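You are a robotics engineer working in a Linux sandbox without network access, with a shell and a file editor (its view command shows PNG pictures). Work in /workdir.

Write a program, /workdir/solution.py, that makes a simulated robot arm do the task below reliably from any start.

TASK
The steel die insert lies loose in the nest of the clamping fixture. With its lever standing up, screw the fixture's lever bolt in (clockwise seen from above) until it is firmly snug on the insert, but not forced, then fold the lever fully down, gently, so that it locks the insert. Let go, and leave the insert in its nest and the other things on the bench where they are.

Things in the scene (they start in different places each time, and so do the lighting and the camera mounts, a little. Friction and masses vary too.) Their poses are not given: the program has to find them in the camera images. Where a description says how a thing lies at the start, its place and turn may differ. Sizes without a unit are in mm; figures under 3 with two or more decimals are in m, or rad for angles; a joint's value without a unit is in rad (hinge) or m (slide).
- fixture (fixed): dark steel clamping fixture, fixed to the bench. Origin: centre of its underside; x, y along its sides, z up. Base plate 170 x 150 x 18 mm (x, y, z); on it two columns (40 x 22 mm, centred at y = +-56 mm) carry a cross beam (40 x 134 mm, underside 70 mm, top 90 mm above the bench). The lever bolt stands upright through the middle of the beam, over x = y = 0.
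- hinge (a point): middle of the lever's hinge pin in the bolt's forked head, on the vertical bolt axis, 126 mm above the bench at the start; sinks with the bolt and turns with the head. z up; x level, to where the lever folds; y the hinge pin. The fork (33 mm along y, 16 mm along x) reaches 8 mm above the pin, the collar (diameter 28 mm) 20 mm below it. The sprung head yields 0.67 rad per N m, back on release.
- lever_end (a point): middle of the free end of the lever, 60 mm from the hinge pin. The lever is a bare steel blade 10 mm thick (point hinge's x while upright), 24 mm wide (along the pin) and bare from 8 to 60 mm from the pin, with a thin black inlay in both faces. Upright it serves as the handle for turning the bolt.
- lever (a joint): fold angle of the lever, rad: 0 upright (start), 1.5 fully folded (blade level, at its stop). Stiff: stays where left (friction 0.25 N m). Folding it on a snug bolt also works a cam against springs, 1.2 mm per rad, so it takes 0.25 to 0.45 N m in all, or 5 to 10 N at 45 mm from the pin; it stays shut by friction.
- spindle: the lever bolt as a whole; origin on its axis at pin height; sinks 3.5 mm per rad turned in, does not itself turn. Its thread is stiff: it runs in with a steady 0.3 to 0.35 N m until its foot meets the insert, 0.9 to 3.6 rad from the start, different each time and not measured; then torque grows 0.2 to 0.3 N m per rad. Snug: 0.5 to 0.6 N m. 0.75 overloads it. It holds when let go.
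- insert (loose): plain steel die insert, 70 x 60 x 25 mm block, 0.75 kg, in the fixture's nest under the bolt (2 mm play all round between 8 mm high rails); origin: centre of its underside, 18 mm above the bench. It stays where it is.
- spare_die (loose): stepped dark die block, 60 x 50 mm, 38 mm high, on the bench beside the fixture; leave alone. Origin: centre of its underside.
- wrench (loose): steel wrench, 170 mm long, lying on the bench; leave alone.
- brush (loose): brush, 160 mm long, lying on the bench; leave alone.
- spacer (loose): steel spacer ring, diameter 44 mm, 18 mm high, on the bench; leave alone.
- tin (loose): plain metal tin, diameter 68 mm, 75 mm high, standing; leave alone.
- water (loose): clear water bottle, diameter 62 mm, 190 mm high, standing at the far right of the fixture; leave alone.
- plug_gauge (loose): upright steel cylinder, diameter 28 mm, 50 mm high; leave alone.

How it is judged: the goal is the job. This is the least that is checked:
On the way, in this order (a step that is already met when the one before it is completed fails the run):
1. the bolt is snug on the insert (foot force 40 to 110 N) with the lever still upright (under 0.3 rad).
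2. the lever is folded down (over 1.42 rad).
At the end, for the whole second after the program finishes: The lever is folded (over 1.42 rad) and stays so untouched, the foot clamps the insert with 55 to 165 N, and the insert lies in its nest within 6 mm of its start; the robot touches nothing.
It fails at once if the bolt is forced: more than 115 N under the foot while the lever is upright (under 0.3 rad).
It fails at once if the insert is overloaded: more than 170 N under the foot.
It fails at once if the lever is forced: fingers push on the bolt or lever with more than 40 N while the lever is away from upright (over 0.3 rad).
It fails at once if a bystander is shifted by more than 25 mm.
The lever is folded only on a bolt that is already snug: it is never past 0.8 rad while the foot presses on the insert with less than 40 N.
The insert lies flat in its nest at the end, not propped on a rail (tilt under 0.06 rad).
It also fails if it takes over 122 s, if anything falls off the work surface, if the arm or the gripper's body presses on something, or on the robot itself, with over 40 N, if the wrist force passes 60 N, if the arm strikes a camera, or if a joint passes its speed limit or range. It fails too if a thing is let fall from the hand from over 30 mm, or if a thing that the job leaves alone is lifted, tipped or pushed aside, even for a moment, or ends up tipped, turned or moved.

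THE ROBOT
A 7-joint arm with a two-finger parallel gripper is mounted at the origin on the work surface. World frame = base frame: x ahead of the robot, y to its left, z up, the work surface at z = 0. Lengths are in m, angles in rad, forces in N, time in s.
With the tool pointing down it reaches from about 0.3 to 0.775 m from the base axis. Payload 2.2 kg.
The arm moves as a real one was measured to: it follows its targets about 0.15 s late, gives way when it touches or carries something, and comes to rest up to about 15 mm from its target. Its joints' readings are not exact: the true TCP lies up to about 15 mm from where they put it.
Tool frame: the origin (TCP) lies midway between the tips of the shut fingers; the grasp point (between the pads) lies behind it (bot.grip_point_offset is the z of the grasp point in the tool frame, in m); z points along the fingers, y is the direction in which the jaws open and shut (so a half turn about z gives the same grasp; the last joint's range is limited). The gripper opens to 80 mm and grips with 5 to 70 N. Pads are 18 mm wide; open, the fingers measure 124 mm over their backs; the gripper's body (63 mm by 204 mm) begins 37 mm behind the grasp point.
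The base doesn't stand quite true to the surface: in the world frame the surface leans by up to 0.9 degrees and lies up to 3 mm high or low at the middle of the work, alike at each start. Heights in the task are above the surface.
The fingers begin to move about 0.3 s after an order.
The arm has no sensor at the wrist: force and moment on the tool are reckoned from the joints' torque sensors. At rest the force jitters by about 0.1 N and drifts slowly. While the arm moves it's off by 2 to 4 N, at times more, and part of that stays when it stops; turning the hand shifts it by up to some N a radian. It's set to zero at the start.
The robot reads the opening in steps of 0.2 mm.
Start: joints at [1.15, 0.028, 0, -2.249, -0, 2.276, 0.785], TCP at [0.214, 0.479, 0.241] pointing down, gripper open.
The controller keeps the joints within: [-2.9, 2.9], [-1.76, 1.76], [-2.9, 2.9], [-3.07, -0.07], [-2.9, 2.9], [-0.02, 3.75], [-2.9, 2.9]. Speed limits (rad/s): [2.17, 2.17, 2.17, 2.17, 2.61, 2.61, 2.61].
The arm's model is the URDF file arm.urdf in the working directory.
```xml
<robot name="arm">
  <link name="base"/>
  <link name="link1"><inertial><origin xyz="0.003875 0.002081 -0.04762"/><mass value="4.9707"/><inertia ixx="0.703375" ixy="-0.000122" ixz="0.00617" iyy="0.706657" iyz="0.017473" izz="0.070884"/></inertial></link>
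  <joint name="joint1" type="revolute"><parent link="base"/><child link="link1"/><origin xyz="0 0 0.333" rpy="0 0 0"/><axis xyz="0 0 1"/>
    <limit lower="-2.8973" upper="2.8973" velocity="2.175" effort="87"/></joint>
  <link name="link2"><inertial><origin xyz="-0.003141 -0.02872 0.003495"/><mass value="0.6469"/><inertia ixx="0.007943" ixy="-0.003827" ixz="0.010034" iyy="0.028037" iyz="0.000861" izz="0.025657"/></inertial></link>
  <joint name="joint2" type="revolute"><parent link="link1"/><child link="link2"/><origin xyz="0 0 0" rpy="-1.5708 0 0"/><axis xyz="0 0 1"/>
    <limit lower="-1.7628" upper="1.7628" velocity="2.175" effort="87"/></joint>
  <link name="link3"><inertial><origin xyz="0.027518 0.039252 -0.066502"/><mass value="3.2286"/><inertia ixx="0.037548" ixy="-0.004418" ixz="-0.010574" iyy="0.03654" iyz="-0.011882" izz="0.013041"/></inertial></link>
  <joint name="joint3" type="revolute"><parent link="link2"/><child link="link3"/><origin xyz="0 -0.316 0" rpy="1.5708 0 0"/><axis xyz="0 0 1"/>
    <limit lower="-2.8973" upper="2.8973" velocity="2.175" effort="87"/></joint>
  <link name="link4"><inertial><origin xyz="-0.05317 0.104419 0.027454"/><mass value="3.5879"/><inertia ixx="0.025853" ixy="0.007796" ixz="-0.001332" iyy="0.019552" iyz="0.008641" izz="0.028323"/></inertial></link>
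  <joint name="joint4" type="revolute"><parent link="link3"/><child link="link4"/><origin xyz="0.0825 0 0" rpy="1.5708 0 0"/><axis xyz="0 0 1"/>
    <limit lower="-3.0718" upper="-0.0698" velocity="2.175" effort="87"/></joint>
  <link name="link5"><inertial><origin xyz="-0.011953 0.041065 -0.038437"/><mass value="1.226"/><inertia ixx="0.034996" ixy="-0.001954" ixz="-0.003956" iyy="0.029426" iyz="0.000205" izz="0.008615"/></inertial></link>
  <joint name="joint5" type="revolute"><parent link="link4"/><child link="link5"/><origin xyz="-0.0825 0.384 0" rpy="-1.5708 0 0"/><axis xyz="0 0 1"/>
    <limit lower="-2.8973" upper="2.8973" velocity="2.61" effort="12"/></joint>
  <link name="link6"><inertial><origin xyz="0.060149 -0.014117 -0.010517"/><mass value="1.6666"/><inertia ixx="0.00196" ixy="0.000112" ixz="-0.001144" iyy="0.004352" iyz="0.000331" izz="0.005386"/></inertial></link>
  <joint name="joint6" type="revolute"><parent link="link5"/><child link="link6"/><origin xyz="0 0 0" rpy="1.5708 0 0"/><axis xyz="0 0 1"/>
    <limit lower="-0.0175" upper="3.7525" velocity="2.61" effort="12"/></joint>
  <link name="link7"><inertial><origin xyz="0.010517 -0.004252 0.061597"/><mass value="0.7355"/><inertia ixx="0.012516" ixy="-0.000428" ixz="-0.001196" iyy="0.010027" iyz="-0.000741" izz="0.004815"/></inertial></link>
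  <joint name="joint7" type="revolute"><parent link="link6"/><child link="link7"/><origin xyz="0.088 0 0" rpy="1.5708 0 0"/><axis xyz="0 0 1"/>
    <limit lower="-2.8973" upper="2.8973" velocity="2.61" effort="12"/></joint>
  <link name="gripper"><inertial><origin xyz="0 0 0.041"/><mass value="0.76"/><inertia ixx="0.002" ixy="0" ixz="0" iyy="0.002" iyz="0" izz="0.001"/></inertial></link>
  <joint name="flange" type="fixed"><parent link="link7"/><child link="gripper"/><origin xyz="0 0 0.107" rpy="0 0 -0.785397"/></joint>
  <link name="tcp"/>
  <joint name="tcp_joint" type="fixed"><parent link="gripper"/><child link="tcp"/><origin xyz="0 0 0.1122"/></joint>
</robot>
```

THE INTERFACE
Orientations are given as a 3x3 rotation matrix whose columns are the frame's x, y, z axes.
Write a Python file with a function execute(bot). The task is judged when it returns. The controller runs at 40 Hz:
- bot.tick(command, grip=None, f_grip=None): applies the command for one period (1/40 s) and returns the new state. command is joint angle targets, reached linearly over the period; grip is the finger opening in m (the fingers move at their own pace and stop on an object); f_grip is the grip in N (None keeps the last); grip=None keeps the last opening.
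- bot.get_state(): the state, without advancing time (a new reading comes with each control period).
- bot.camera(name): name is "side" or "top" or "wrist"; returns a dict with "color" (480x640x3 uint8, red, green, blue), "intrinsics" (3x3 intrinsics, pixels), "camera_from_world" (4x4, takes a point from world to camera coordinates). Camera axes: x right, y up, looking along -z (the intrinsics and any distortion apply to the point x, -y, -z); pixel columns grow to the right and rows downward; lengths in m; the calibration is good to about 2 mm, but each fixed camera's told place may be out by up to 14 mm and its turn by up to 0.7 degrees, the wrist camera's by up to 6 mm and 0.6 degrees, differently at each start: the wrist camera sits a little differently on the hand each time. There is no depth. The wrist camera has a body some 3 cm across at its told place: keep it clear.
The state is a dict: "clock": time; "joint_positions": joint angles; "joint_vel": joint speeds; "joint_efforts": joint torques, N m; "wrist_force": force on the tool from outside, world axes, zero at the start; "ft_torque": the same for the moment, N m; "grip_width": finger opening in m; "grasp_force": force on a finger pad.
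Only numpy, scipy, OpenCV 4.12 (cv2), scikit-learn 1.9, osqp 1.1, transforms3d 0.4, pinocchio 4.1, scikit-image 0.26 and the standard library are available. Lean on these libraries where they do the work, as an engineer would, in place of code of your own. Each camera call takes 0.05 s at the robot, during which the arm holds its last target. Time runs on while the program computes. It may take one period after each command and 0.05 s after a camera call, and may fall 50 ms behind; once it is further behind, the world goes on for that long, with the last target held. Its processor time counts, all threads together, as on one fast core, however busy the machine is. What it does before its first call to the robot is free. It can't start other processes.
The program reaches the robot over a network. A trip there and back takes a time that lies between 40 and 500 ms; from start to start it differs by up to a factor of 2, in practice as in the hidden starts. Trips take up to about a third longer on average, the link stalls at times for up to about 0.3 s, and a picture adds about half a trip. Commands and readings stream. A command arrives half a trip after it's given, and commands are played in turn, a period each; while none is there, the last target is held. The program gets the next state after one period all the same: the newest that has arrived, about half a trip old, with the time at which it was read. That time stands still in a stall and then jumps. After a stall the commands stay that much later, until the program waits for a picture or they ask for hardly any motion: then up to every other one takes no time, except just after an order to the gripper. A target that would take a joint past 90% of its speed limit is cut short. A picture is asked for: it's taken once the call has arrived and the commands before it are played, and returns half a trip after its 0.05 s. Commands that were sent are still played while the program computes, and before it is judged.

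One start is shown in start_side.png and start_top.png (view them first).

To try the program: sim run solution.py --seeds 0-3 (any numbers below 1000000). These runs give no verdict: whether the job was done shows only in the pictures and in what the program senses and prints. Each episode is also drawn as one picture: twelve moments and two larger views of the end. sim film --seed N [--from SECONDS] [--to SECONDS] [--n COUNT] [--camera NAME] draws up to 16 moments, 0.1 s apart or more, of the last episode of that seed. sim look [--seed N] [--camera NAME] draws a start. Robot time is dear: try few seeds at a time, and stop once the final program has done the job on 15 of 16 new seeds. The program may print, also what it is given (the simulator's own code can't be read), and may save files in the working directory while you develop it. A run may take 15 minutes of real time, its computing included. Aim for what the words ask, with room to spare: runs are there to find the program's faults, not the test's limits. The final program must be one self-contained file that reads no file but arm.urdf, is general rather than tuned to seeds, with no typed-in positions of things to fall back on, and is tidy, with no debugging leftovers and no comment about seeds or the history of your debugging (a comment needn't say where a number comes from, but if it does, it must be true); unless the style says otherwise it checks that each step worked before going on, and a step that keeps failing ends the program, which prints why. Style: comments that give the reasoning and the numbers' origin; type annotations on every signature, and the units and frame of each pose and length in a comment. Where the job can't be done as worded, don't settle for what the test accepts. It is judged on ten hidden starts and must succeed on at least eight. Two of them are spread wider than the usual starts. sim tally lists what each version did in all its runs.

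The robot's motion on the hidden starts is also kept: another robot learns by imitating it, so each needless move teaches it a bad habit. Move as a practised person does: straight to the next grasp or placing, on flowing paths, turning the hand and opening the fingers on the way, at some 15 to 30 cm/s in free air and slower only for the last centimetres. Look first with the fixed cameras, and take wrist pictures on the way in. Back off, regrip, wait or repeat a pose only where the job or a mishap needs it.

View /workdir/start_side.png

View /workdir/start_top.png

```bash
cd /workdir; ls -la; sim --help; nproc; python -V
```

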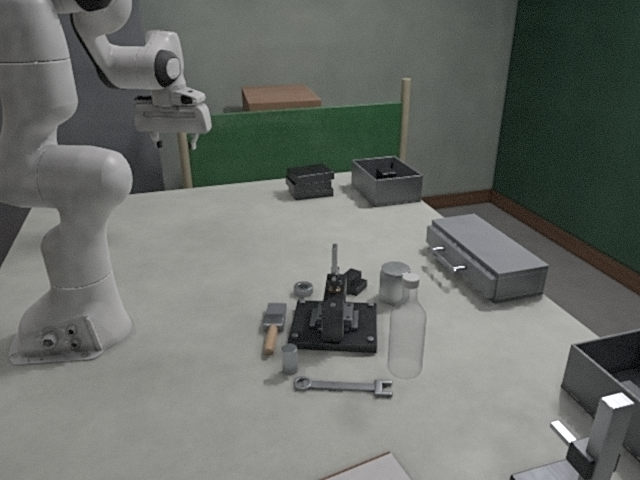

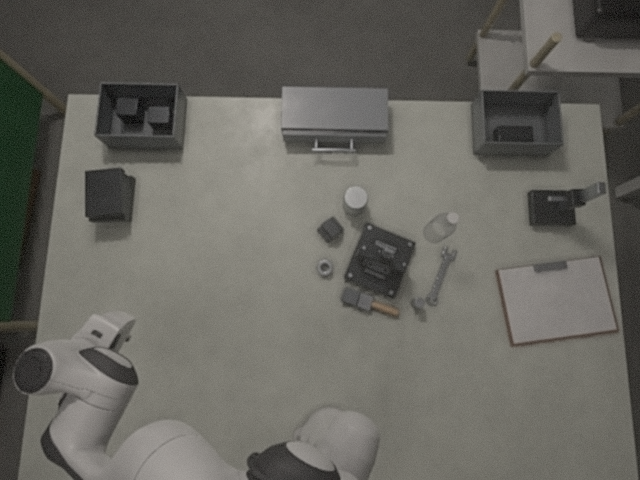

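```text
total 852
drwxr-xr-x  3 agent agent   4096 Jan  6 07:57 .
drwxr-xr-x 23 root  root    4096 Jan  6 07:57 ..
-rw-r--r--  1 agent agent   3571 Jan  1  1970 arm.urdf
drwxr-xr-x  2 agent agent   4096 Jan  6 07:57 pics
-rw-r--r--  1 agent agent 424815 Jan  1  1970 start_side.png
-rw-r--r--  1 agent agent 428563 Jan  1  1970 start_top.png
usage: sim [-h] {run,look,film,tally} ...

positional arguments:
  {run,look,film,tally}

options:
  -h, --help            show this help message and exit
4
Python 3.13.15
```

```bash
cd /workdir; for c in run look film tally; do sim $c --help; done; ls pics; for s in 0 1 2 3; do sim look --seed $s; done; sim look --seed 0 --camera wrist; ls pics
```

```text
usage: sim run [-h] [--seeds SEEDS] [--film] program

positional arguments:
  program

options:
  -h, --help     show this help message and exit
  --seeds SEEDS
  --film
usage: sim look [-h] [--seed SEED] [--camera CAMERA]

options:
  -h, --help       show this help message and exit
  --seed SEED
  --camera CAMERA
usage: sim film [-h] [--seed SEED] [--from START] [--to STOP] [--n N]
                [--camera CAMERA]

options:
  -h, --help       show this help message and exit
  --seed SEED
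  --from START
  --to STOP
  --n N
  --camera CAMERA
usage: sim tally [-h] [program]

positional arguments:
  program

options:
  -h, --help  show this help message and exit
picture: /workdir/pics/look_1.png
picture: /workdir/pics/look_2.png
picture: /workdir/pics/look_3.png
picture: /workdir/pics/look_4.png
picture: /workdir/pics/look_5.png
look_1.png
look_2.png
look_3.png
look_4.png
look_5.png
```

View /workdir/pics/look_1.png

View /workdir/pics/look_2.png

View /workdir/pics/look_3.png

View /workdir/pics/look_5.png

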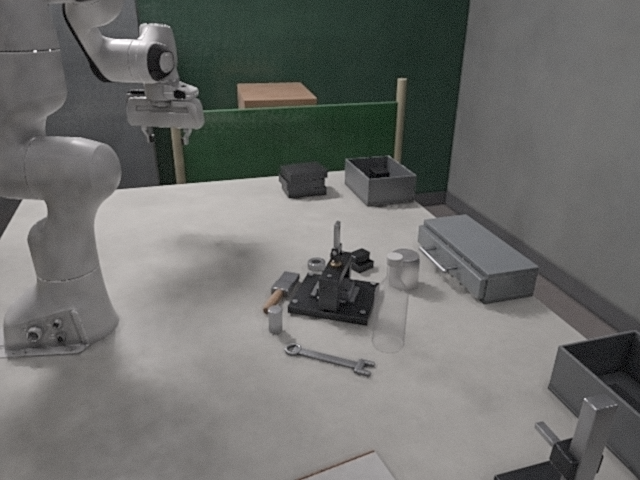

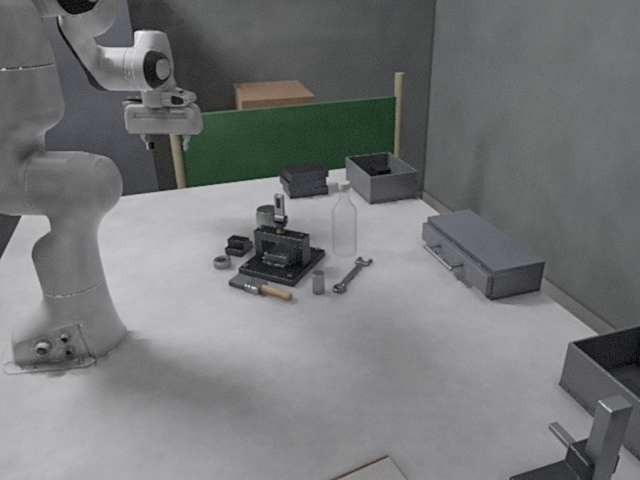

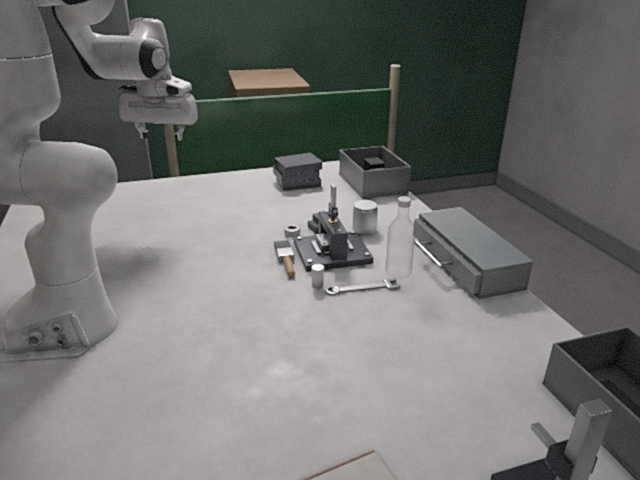

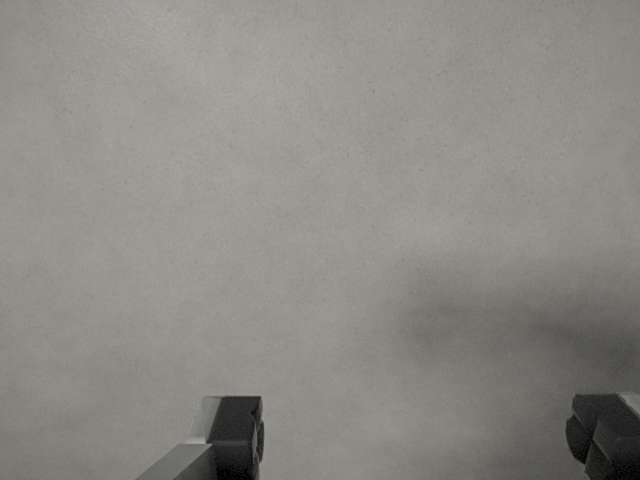

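```bash
cd /workdir; mkdir -p dev data; cat > dev/probe0.py <<'E'
import numpy as np, pickle, time, os
def execute(bot):
    np.set_printoptions(precision=4,suppress=True)
    s=bot.get_state(); print(s, bot.grip_point_offset, [a for a in dir(bot) if not a.startswith('_')])
    d={'s':s}
    for n in ['top','side','wrist']:
        c=bot.camera(n); d[n]=c
        print(n,{k:(v if k!='color' else None) for k,v in c.items()}, np.linalg.inv(c['camera_from_world']), bot.get_state()['clock'])
    pickle.dump(d,open('data/p0_%d.pkl'%(time.time()*1000),'wb'))
E
sim run dev/probe0.py --seeds 0-1; ls data
for s in 0 1 2 3 4 5 6 7 8 9 10 11; do sim look --seed $s --camera top; done
```

```text
seed 0: ran (2.31 s)
  peaks (forces smoothed over 0.04 s; joint_speed as a share of its limit): {'wrist_N': 0.05, 'joint_speed': 0.0}
  printed:
    {'clock': 0.0, 'joint_positions': array([ 1.1499,  0.0319,  0.0001, -2.2484, -0.    ,  2.2764,  0.7854]), 'joint_vel': array([-0.0016, -0.0013, -0.0014,  0.0006,  0.0009,  0.0027,  0.0005]), 'joint_efforts': array([ -0.1911, -30.1652,  -0.1323,  21.5184,   0.4763,   2.4555,
            -0.0891]), 'wrist_force': array([0., 0., 0.]), 'ft_torque': array([-0.0019, -0.0012, -0.0029]), 'grasp_force': 0.0, 'grip_width': 0.080605} -0.0088 ['IKError', 'camera', 'get_state', 'grip_point_offset', 'tick']
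    top {'color': None, 'intrinsics': array([[449.3628,   0.    , 319.3607],
           [  0.    , 449.3628, 236.3206],
           [  0.    ,   0.    ,   1.    ]]), 'camera_from_world': array([[-0.0129, -0.9999,  0.0061,  0.0198],
           [ 0.9835, -0.0116,  0.1804, -0.5212],
           [-0.1804,  0.0083,  0.9836, -1.1812],
           [ 0.    ,  0.    ,  0.    ,  1.    ]])} [[-0.0129  0.9835 -0.1804  0.2998]
     [-0.9999 -0.0116  0.0083  0.0235]
     [ 0.0061  0.1804  0.9836  1.2558]
     [ 0.      0.      0.      1.    ]] 0.2333
    side {'color': None, 'intrinsics': array([[526.3078,   0.    , 322.0579],
           [  0.    , 526.3078, 234.9512],
           [  0.    ,   0.    ,   1.    ]]), 'camera_from_world': array([[ 0.9574, -0.2886, -0.0046, -0.4758],
           [ 0.1283,  0.4114,  0.9024, -0.185 ],
           [-0.2585, -0.8646,  0.4309, -1.0523],
           [ 0.    ,  0.    ,  0.    ,  1.    ]])} [[ 0.9574  0.1283 -0.2585  0.2072]
     [-0.2886  0.4114 -0.8646 -0.9709]
     [-0.0046  0.9024  0.4309  0.6182]
     [ 0.      0.      0.      1.    ]] 0.55
    wrist {'color': None, 'intrinsics': array([[436.5189,   0.    , 324.6077],
           [  0.    , 436.5189, 244.2228],
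           [  0.    ,   0.    ,   1.    ]]), 'camera_from_world': array([[ 0.9124, -0.4094,  0.0002,  0.0211],
           [ 0.3801,  0.8469, -0.372 , -0.4385],
           [ 0.1521,  0.3395,  0.9282, -0.5323],
           [ 0.    ,  0.    ,  0.    ,  1.    ]])} [[ 0.9124  0.3801  0.1521  0.2283]
     [-0.4094  0.8469  0.3395  0.5607]
     [ 0.0002 -0.372   0.9282  0.331 ]
     [ 0.      0.      0.      1.    ]] 0.9
seed 1: ran (2.73 s)
  peaks (forces smoothed over 0.04 s; joint_speed as a share of its limit): {'wrist_N': 0.05, 'joint_speed': 0.0}
  printed:
    {'clock': 0.0, 'joint_positions': array([ 1.1499,  0.0319,  0.0001, -2.2484,  0.    ,  2.2764,  0.7854]), 'joint_vel': array([-0.0014, -0.0007,  0.0016,  0.0019,  0.0011,  0.0015,  0.001 ]), 'joint_efforts': array([ -0.1901, -30.158 ,  -0.1288,  21.527 ,   0.4828,   2.4582,
            -0.0892]), 'wrist_force': array([0., 0., 0.]), 'ft_torque': array([ 0.0028, -0.0064,  0.0019]), 'grasp_force': 0.0, 'grip_width': 0.080605} -0.0088 ['IKError', 'camera', 'get_state', 'grip_point_offset', 'tick']
    top {'color': None, 'intrinsics': array([[449.3628,   0.    , 319.3607],
           [  0.    , 449.3628, 236.3206],
           [  0.    ,   0.    ,   1.    ]]), 'camera_from_world': array([[-0.0417, -0.9991, -0.0092,  0.0602],
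           [ 0.9811, -0.0427,  0.1889, -0.5059],
           [-0.1891, -0.0012,  0.9819, -1.1961],
           [ 0.    ,  0.    ,  0.    ,  1.    ]])} [[-0.0417  0.9811 -0.1891  0.2726]
     [-0.9991 -0.0427 -0.0012  0.0372]
     [-0.0092  0.1889  0.9819  1.2706]
     [ 0.      0.      0.      1.    ]] 0.325
    side {'color': None, 'intrinsics': array([[526.3078,   0.    , 322.0579],
           [  0.    , 526.3078, 234.9512],
           [  0.    ,   0.    ,   1.    ]]), 'camera_from_world': array([[ 0.9515, -0.3057, -0.0339, -0.4683],
           [ 0.1656,  0.4162,  0.8941, -0.2022],
           [-0.2592, -0.8563,  0.4467, -1.0491],
           [ 0.    ,  0.    ,  0.    ,  1.    ]])} [[ 0.9515  0.1656 -0.2592  0.2072]
     [-0.3057  0.4162 -0.8563 -0.9574]
     [-0.0339  0.8941  0.4467  0.6335]
     [ 0.      0.      0.      1.    ]] 0.7833
    wrist {'color': None, 'intrinsics': array([[436.5189,   0.    , 324.6077],
           [  0.    , 436.5189, 244.2228],
           [  0.    ,   0.    ,   1.    ]]), 'camera_from_world': array([[ 0.9124, -0.4094,  0.0002,  0.0211],
           [ 0.3801,  0.8469, -0.372 , -0.4385],
           [ 0.1521,  0.3395,  0.9282, -0.5323],
           [ 0.    ,  0.    ,  0.    ,  1.    ]])} [[ 0.9124  0.3801  0.1521  0.2283]
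     [-0.4094  0.8469  0.3395  0.5607]
     [ 0.0002 -0.372   0.9282  0.331 ]
     [ 0.      0.      0.      1.    ]] 1.2833
2 run
p0_1799222348742.pkl
p0_1799222349020.pkl
picture: /workdir/pics/look_6.png
picture: /workdir/pics/look_7.png
picture: /workdir/pics/look_8.png
picture: /workdir/pics/look_9.png
picture: /workdir/pics/look_10.png
picture: /workdir/pics/look_11.png
picture: /workdir/pics/look_12.png
picture: /workdir/pics/look_13.png
picture: /workdir/pics/look_14.png
picture: /workdir/pics/look_15.png
picture: /workdir/pics/look_16.png
picture: /workdir/pics/look_17.png
```

```bash
cd /workdir; python -c "
import cv2,numpy as np
ims=[cv2.imread(f'pics/look_{i}.png')[100:360,140:500] for i in range(6,18)]
ims=[cv2.resize(i,None,fx=1.4,fy=1.4,interpolation=cv2.INTER_CUBIC) for i in ims]
cv2.imwrite('data/m.png',np.vstack([np.hstack(ims[i*4:i*4+4]) for i in range(3)]))
a=cv2.imread('start_top.png')[200:320,320:440];b=cv2.imread('start_side.png')[235:355,275:395];c=cv2.imread('pics/look_2.png')[180:300,220:340]
cv2.imwrite('data/m2.png',cv2.resize(np.hstack([a,b,c]),None,fx=5,fy=5,interpolation=cv2.INTER_CUBIC))
"
```

View /workdir/data/m.png

View /workdir/data/m2.png

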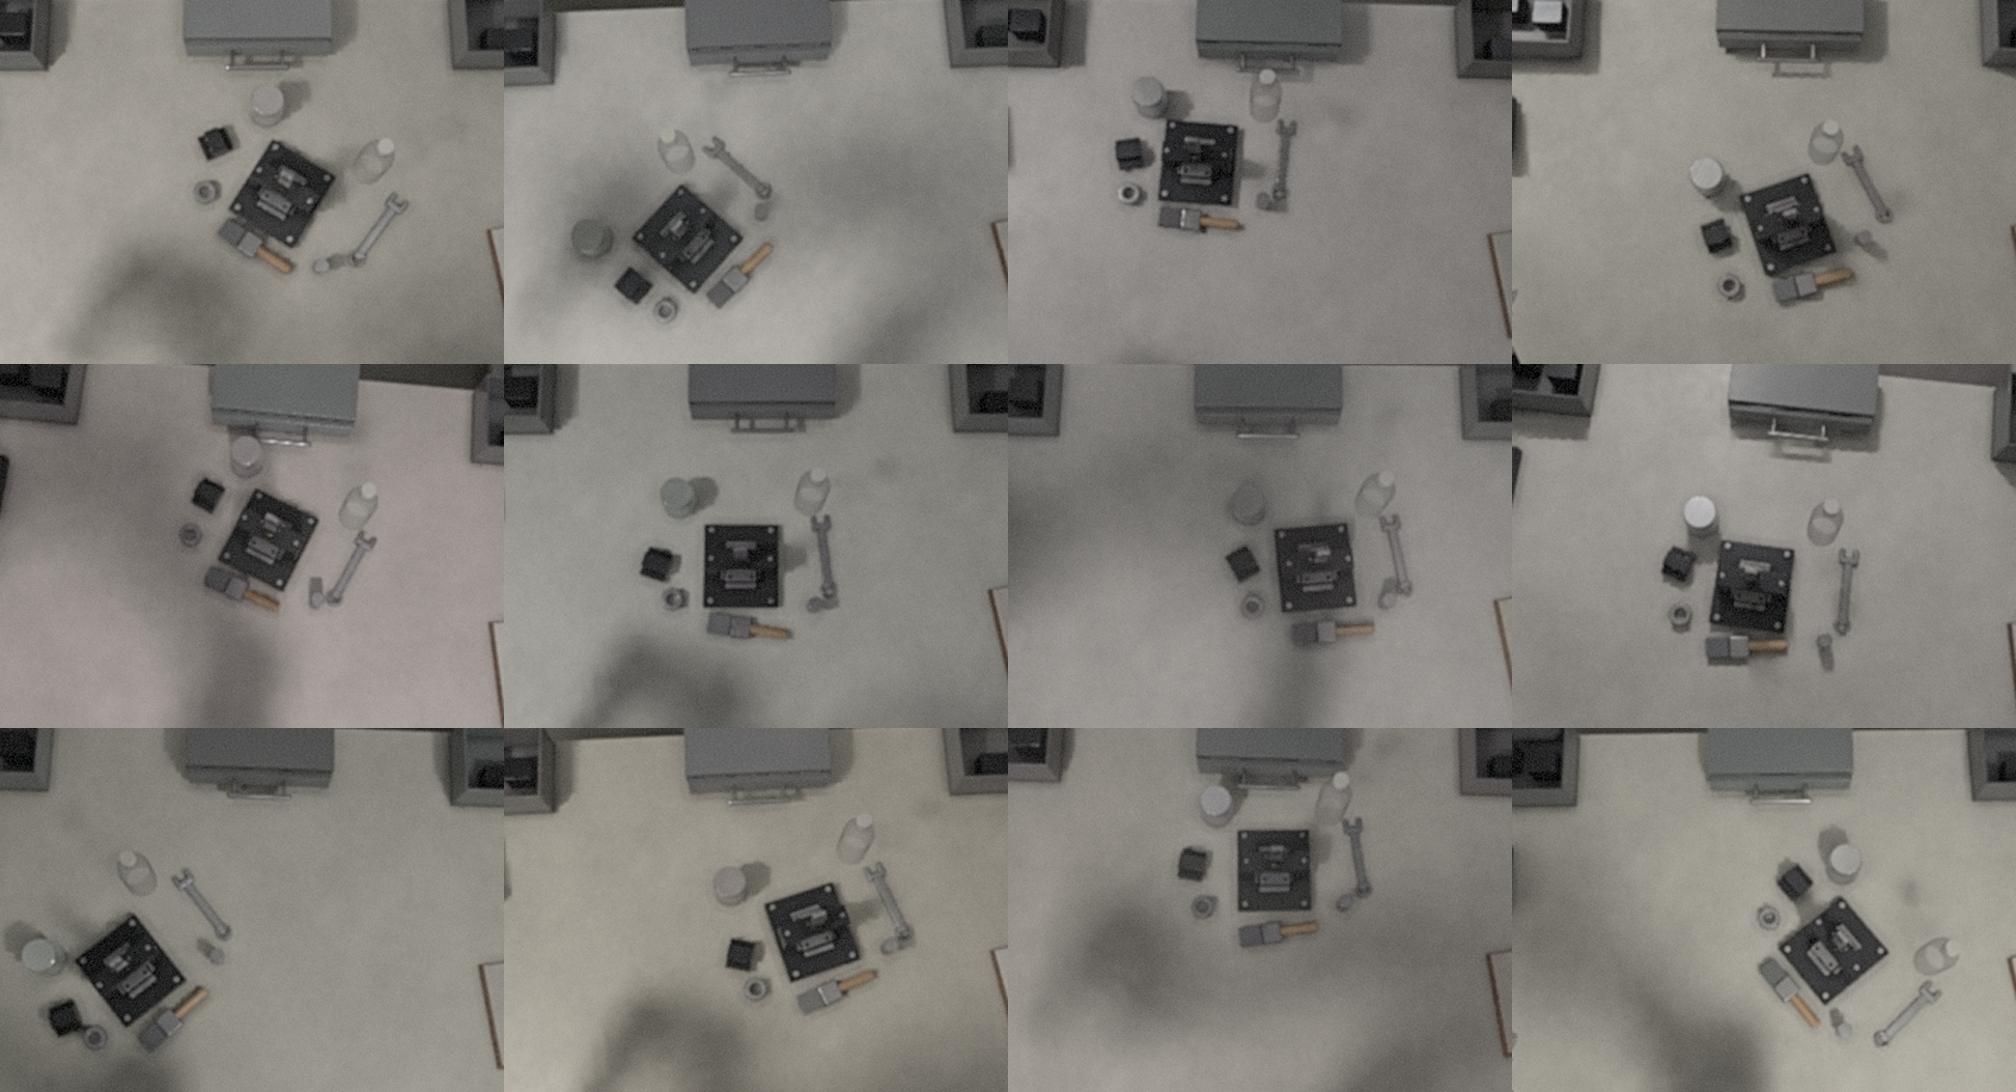

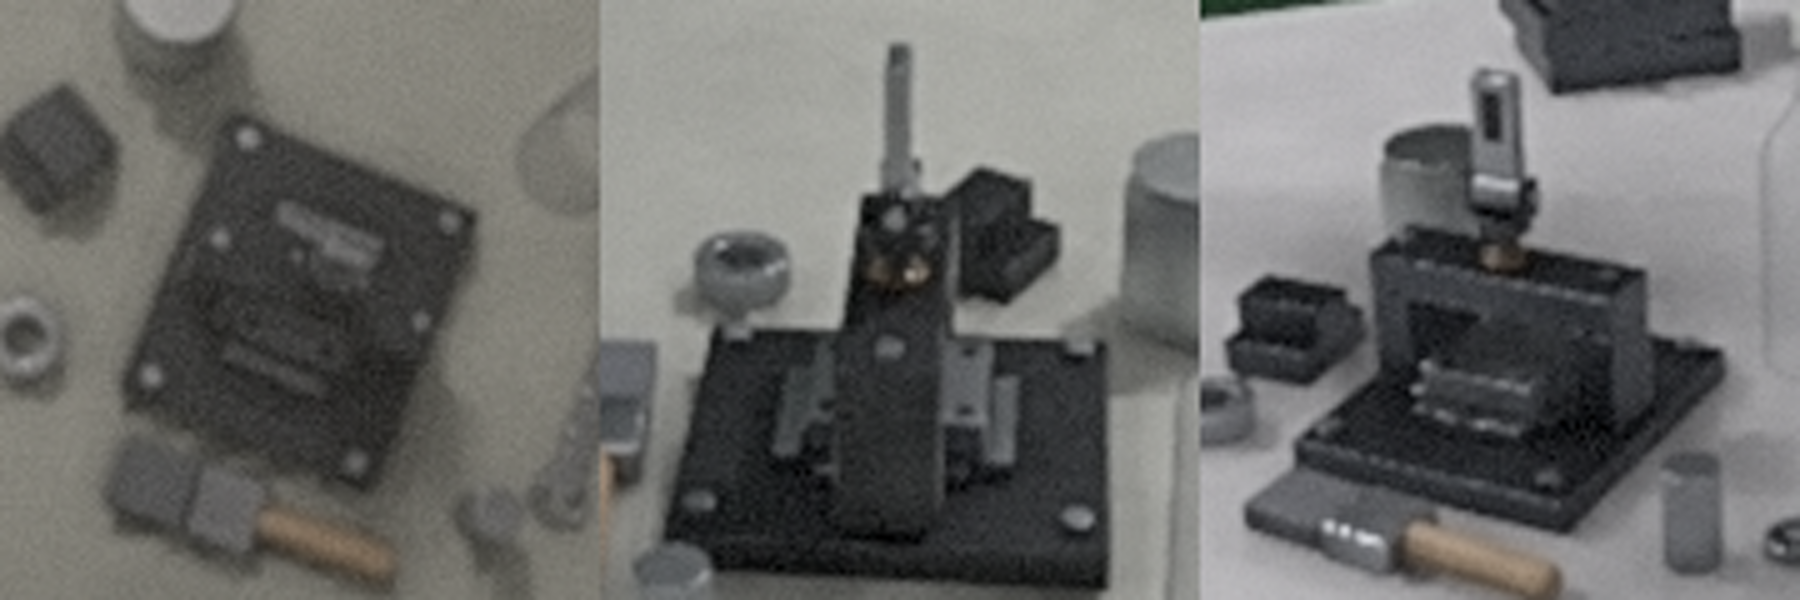

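```bash
cd /workdir; cat > dev/probe1.py <<'E'
import numpy as np, pickle, time, cv2, pinocchio as pin
from scipy.spatial.transform import Rotation as Rot
M=pin.buildModelFromUrdf('arm.urdf'); D=M.createData(); F=M.getFrameId('tcp')
def fk(q):
    pin.framesForwardKinematics(M,D,q); return D.oMf[F].homogeneous.copy()
def ik(p,R,q):
    q=q.copy()
    for i in range(30):
        T=fk(q); e=np.r_[p-T[:3,3],pin.log3(R@T[:3,:3].T)]
        if np.abs(e).max()<1e-6:break
        J=pin.computeFrameJacobian(M,D,q,F,pin.LOCAL_WORLD_ALIGNED)
        k=[0,1,3,4,5,6]; q[k]+=np.linalg.solve(J[:,k],e)
    return q
def down(y): return Rot.from_euler('z',y).as_matrix()@np.diag([1,-1,-1.])
def back(c,uv,z):
    T=np.linalg.inv(c['camera_from_world']); d=np.c_[uv,np.ones(len(uv))]@np.linalg.inv(c['intrinsics']).T*[1,-1,-1]@T[:3,:3].T
    return T[:3,3]+d*((z-T[2,3])/d[:,2])[:,None]
def find(c):
    g=cv2.GaussianBlur(cv2.cvtColor(c['color'],cv2.COLOR_RGB2GRAY),(0,0),1)
    m=(g<0.55*np.median(g[150:350,150:500])).astype(np.uint8)
    m=cv2.morphologyEx(m,cv2.MORPH_OPEN,np.ones((5,5)))
    best=None
    for ct in cv2.findContours(m,cv2.RETR_EXTERNAL,cv2.CHAIN_APPROX_NONE)[0]:
        P=back(c,ct[:,0].astype(float),0.018)[:,:2]
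        (x,y),(w,h),a=cv2.minAreaRect((P*1000).astype(np.float32))
        if w<h: w,h,a=h,w,a+90
        s=abs(w-170)+abs(h-150)+(1000 if abs(y)>350 or not 300<x<800 else 0)
        if best is None or s<best[0]: best=(s,x/1e3,y/1e3,np.radians((a+90)%180-90))
    return best
def execute(bot):
    log=[];pics=[]
    s=bot.get_state(); q=s['joint_positions'].copy()
    for n in ['top','side','wrist']: pics.append((n,bot.camera(n),bot.get_state()))
    b=find(pics[0][1]); print(b); _,x,y,yaw=b
    cur=[fk(q)[:3,3],1.15]
    def go(p,a,T,hold=0.8,grip=None,pic=True):
        nonlocal q
        n=int(T*40)
        for i in range(n+int(hold*40)):
            u=min(1,(i+1)/n);u=u**3*(10-15*u+6*u*u)
            q=ik(cur[0]+(p-cur[0])*u,down(cur[1]+(a-cur[1])*u),q)
            log.append((q.copy(),bot.tick(q,grip=grip)))
        cur[:]=[p,a]
        if pic: pics.append(('wrist',bot.camera('wrist'),bot.get_state()))
    c=np.array([x,y,0])
    a0=yaw+np.pi/2
    go(c+[0,0,0.29],a0,3)
    go(c+[0,0,0.22],a0,1)
    go(c+[0,0,0.22],a0-np.pi/2,2.0,grip=0.04)
    go(c+[0,0,0.22],max(a0-np.pi,np.arctan2(y,x)-2.0),3.0,grip=0.01)
    go(c+[0,0,0.22],min(a0+np.pi/2,np.arctan2(y,x)+3.5),4.0,grip=0.0)
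    pickle.dump(dict(log=log,pics=pics,b=b),open('data/p1_%d.pkl'%(time.time()*1000),'wb'))
E
sim run dev/probe1.py --seeds 0-2; ls data
cat > dev/m1.py <<'E'
import pickle,glob,cv2,numpy as np
for k,f in enumerate(sorted(glob.glob('data/p1_*'))):
    d=pickle.load(open(f,'rb')); ims=[p[1]['color'][...,::-1] for p in d['pics'][2:]]
    cv2.imwrite(f'data/v{k}.png',np.vstack([np.hstack(ims[:3]),np.hstack(ims[3:])]))
E
python dev/m1.py
```

```text
seed 0: ran (21.06 s)
  peaks (forces smoothed over 0.04 s; joint_speed as a share of its limit): {'wrist_N': 0.82, 'joint_speed': 0.82}
  printed:
    (23.399185180664062, 0.5147124633789063, -0.0460435791015625, np.float64(-0.5720289592326351))
seed 1: ran (22.21 s)
  peaks (forces smoothed over 0.04 s; joint_speed as a share of its limit): {'wrist_N': 0.81, 'joint_speed': 0.84}
  printed:
    (5.313140869140625, 0.42482168579101565, 0.18059510803222656, np.float64(0.7947566446260412))
seed 2: ran (20.81 s)
  peaks (forces smoothed over 0.04 s; joint_speed as a share of its limit): {'wrist_N': 0.71, 'joint_speed': 0.84}
  printed:
    (10.949447631835938, 0.5925911254882813, 0.1390023193359375, np.float64(-0.07265902402063186))
seed 0 drawn, picture: /workdir/pics/film_5_0.png
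seed 1 drawn, picture: /workdir/pics/film_5_1.png
seed 2 drawn, picture: /workdir/pics/film_5_2.png
3 run
m.png
m2.png
p0_1799222348742.pkl
p0_1799222349020.pkl
p1_1799222430696.pkl
p1_1799222431083.pkl
p1_1799222431706.pkl
```

View /workdir/data/v0.png

View /workdir/data/v1.png

View /workdir/data/v2.png

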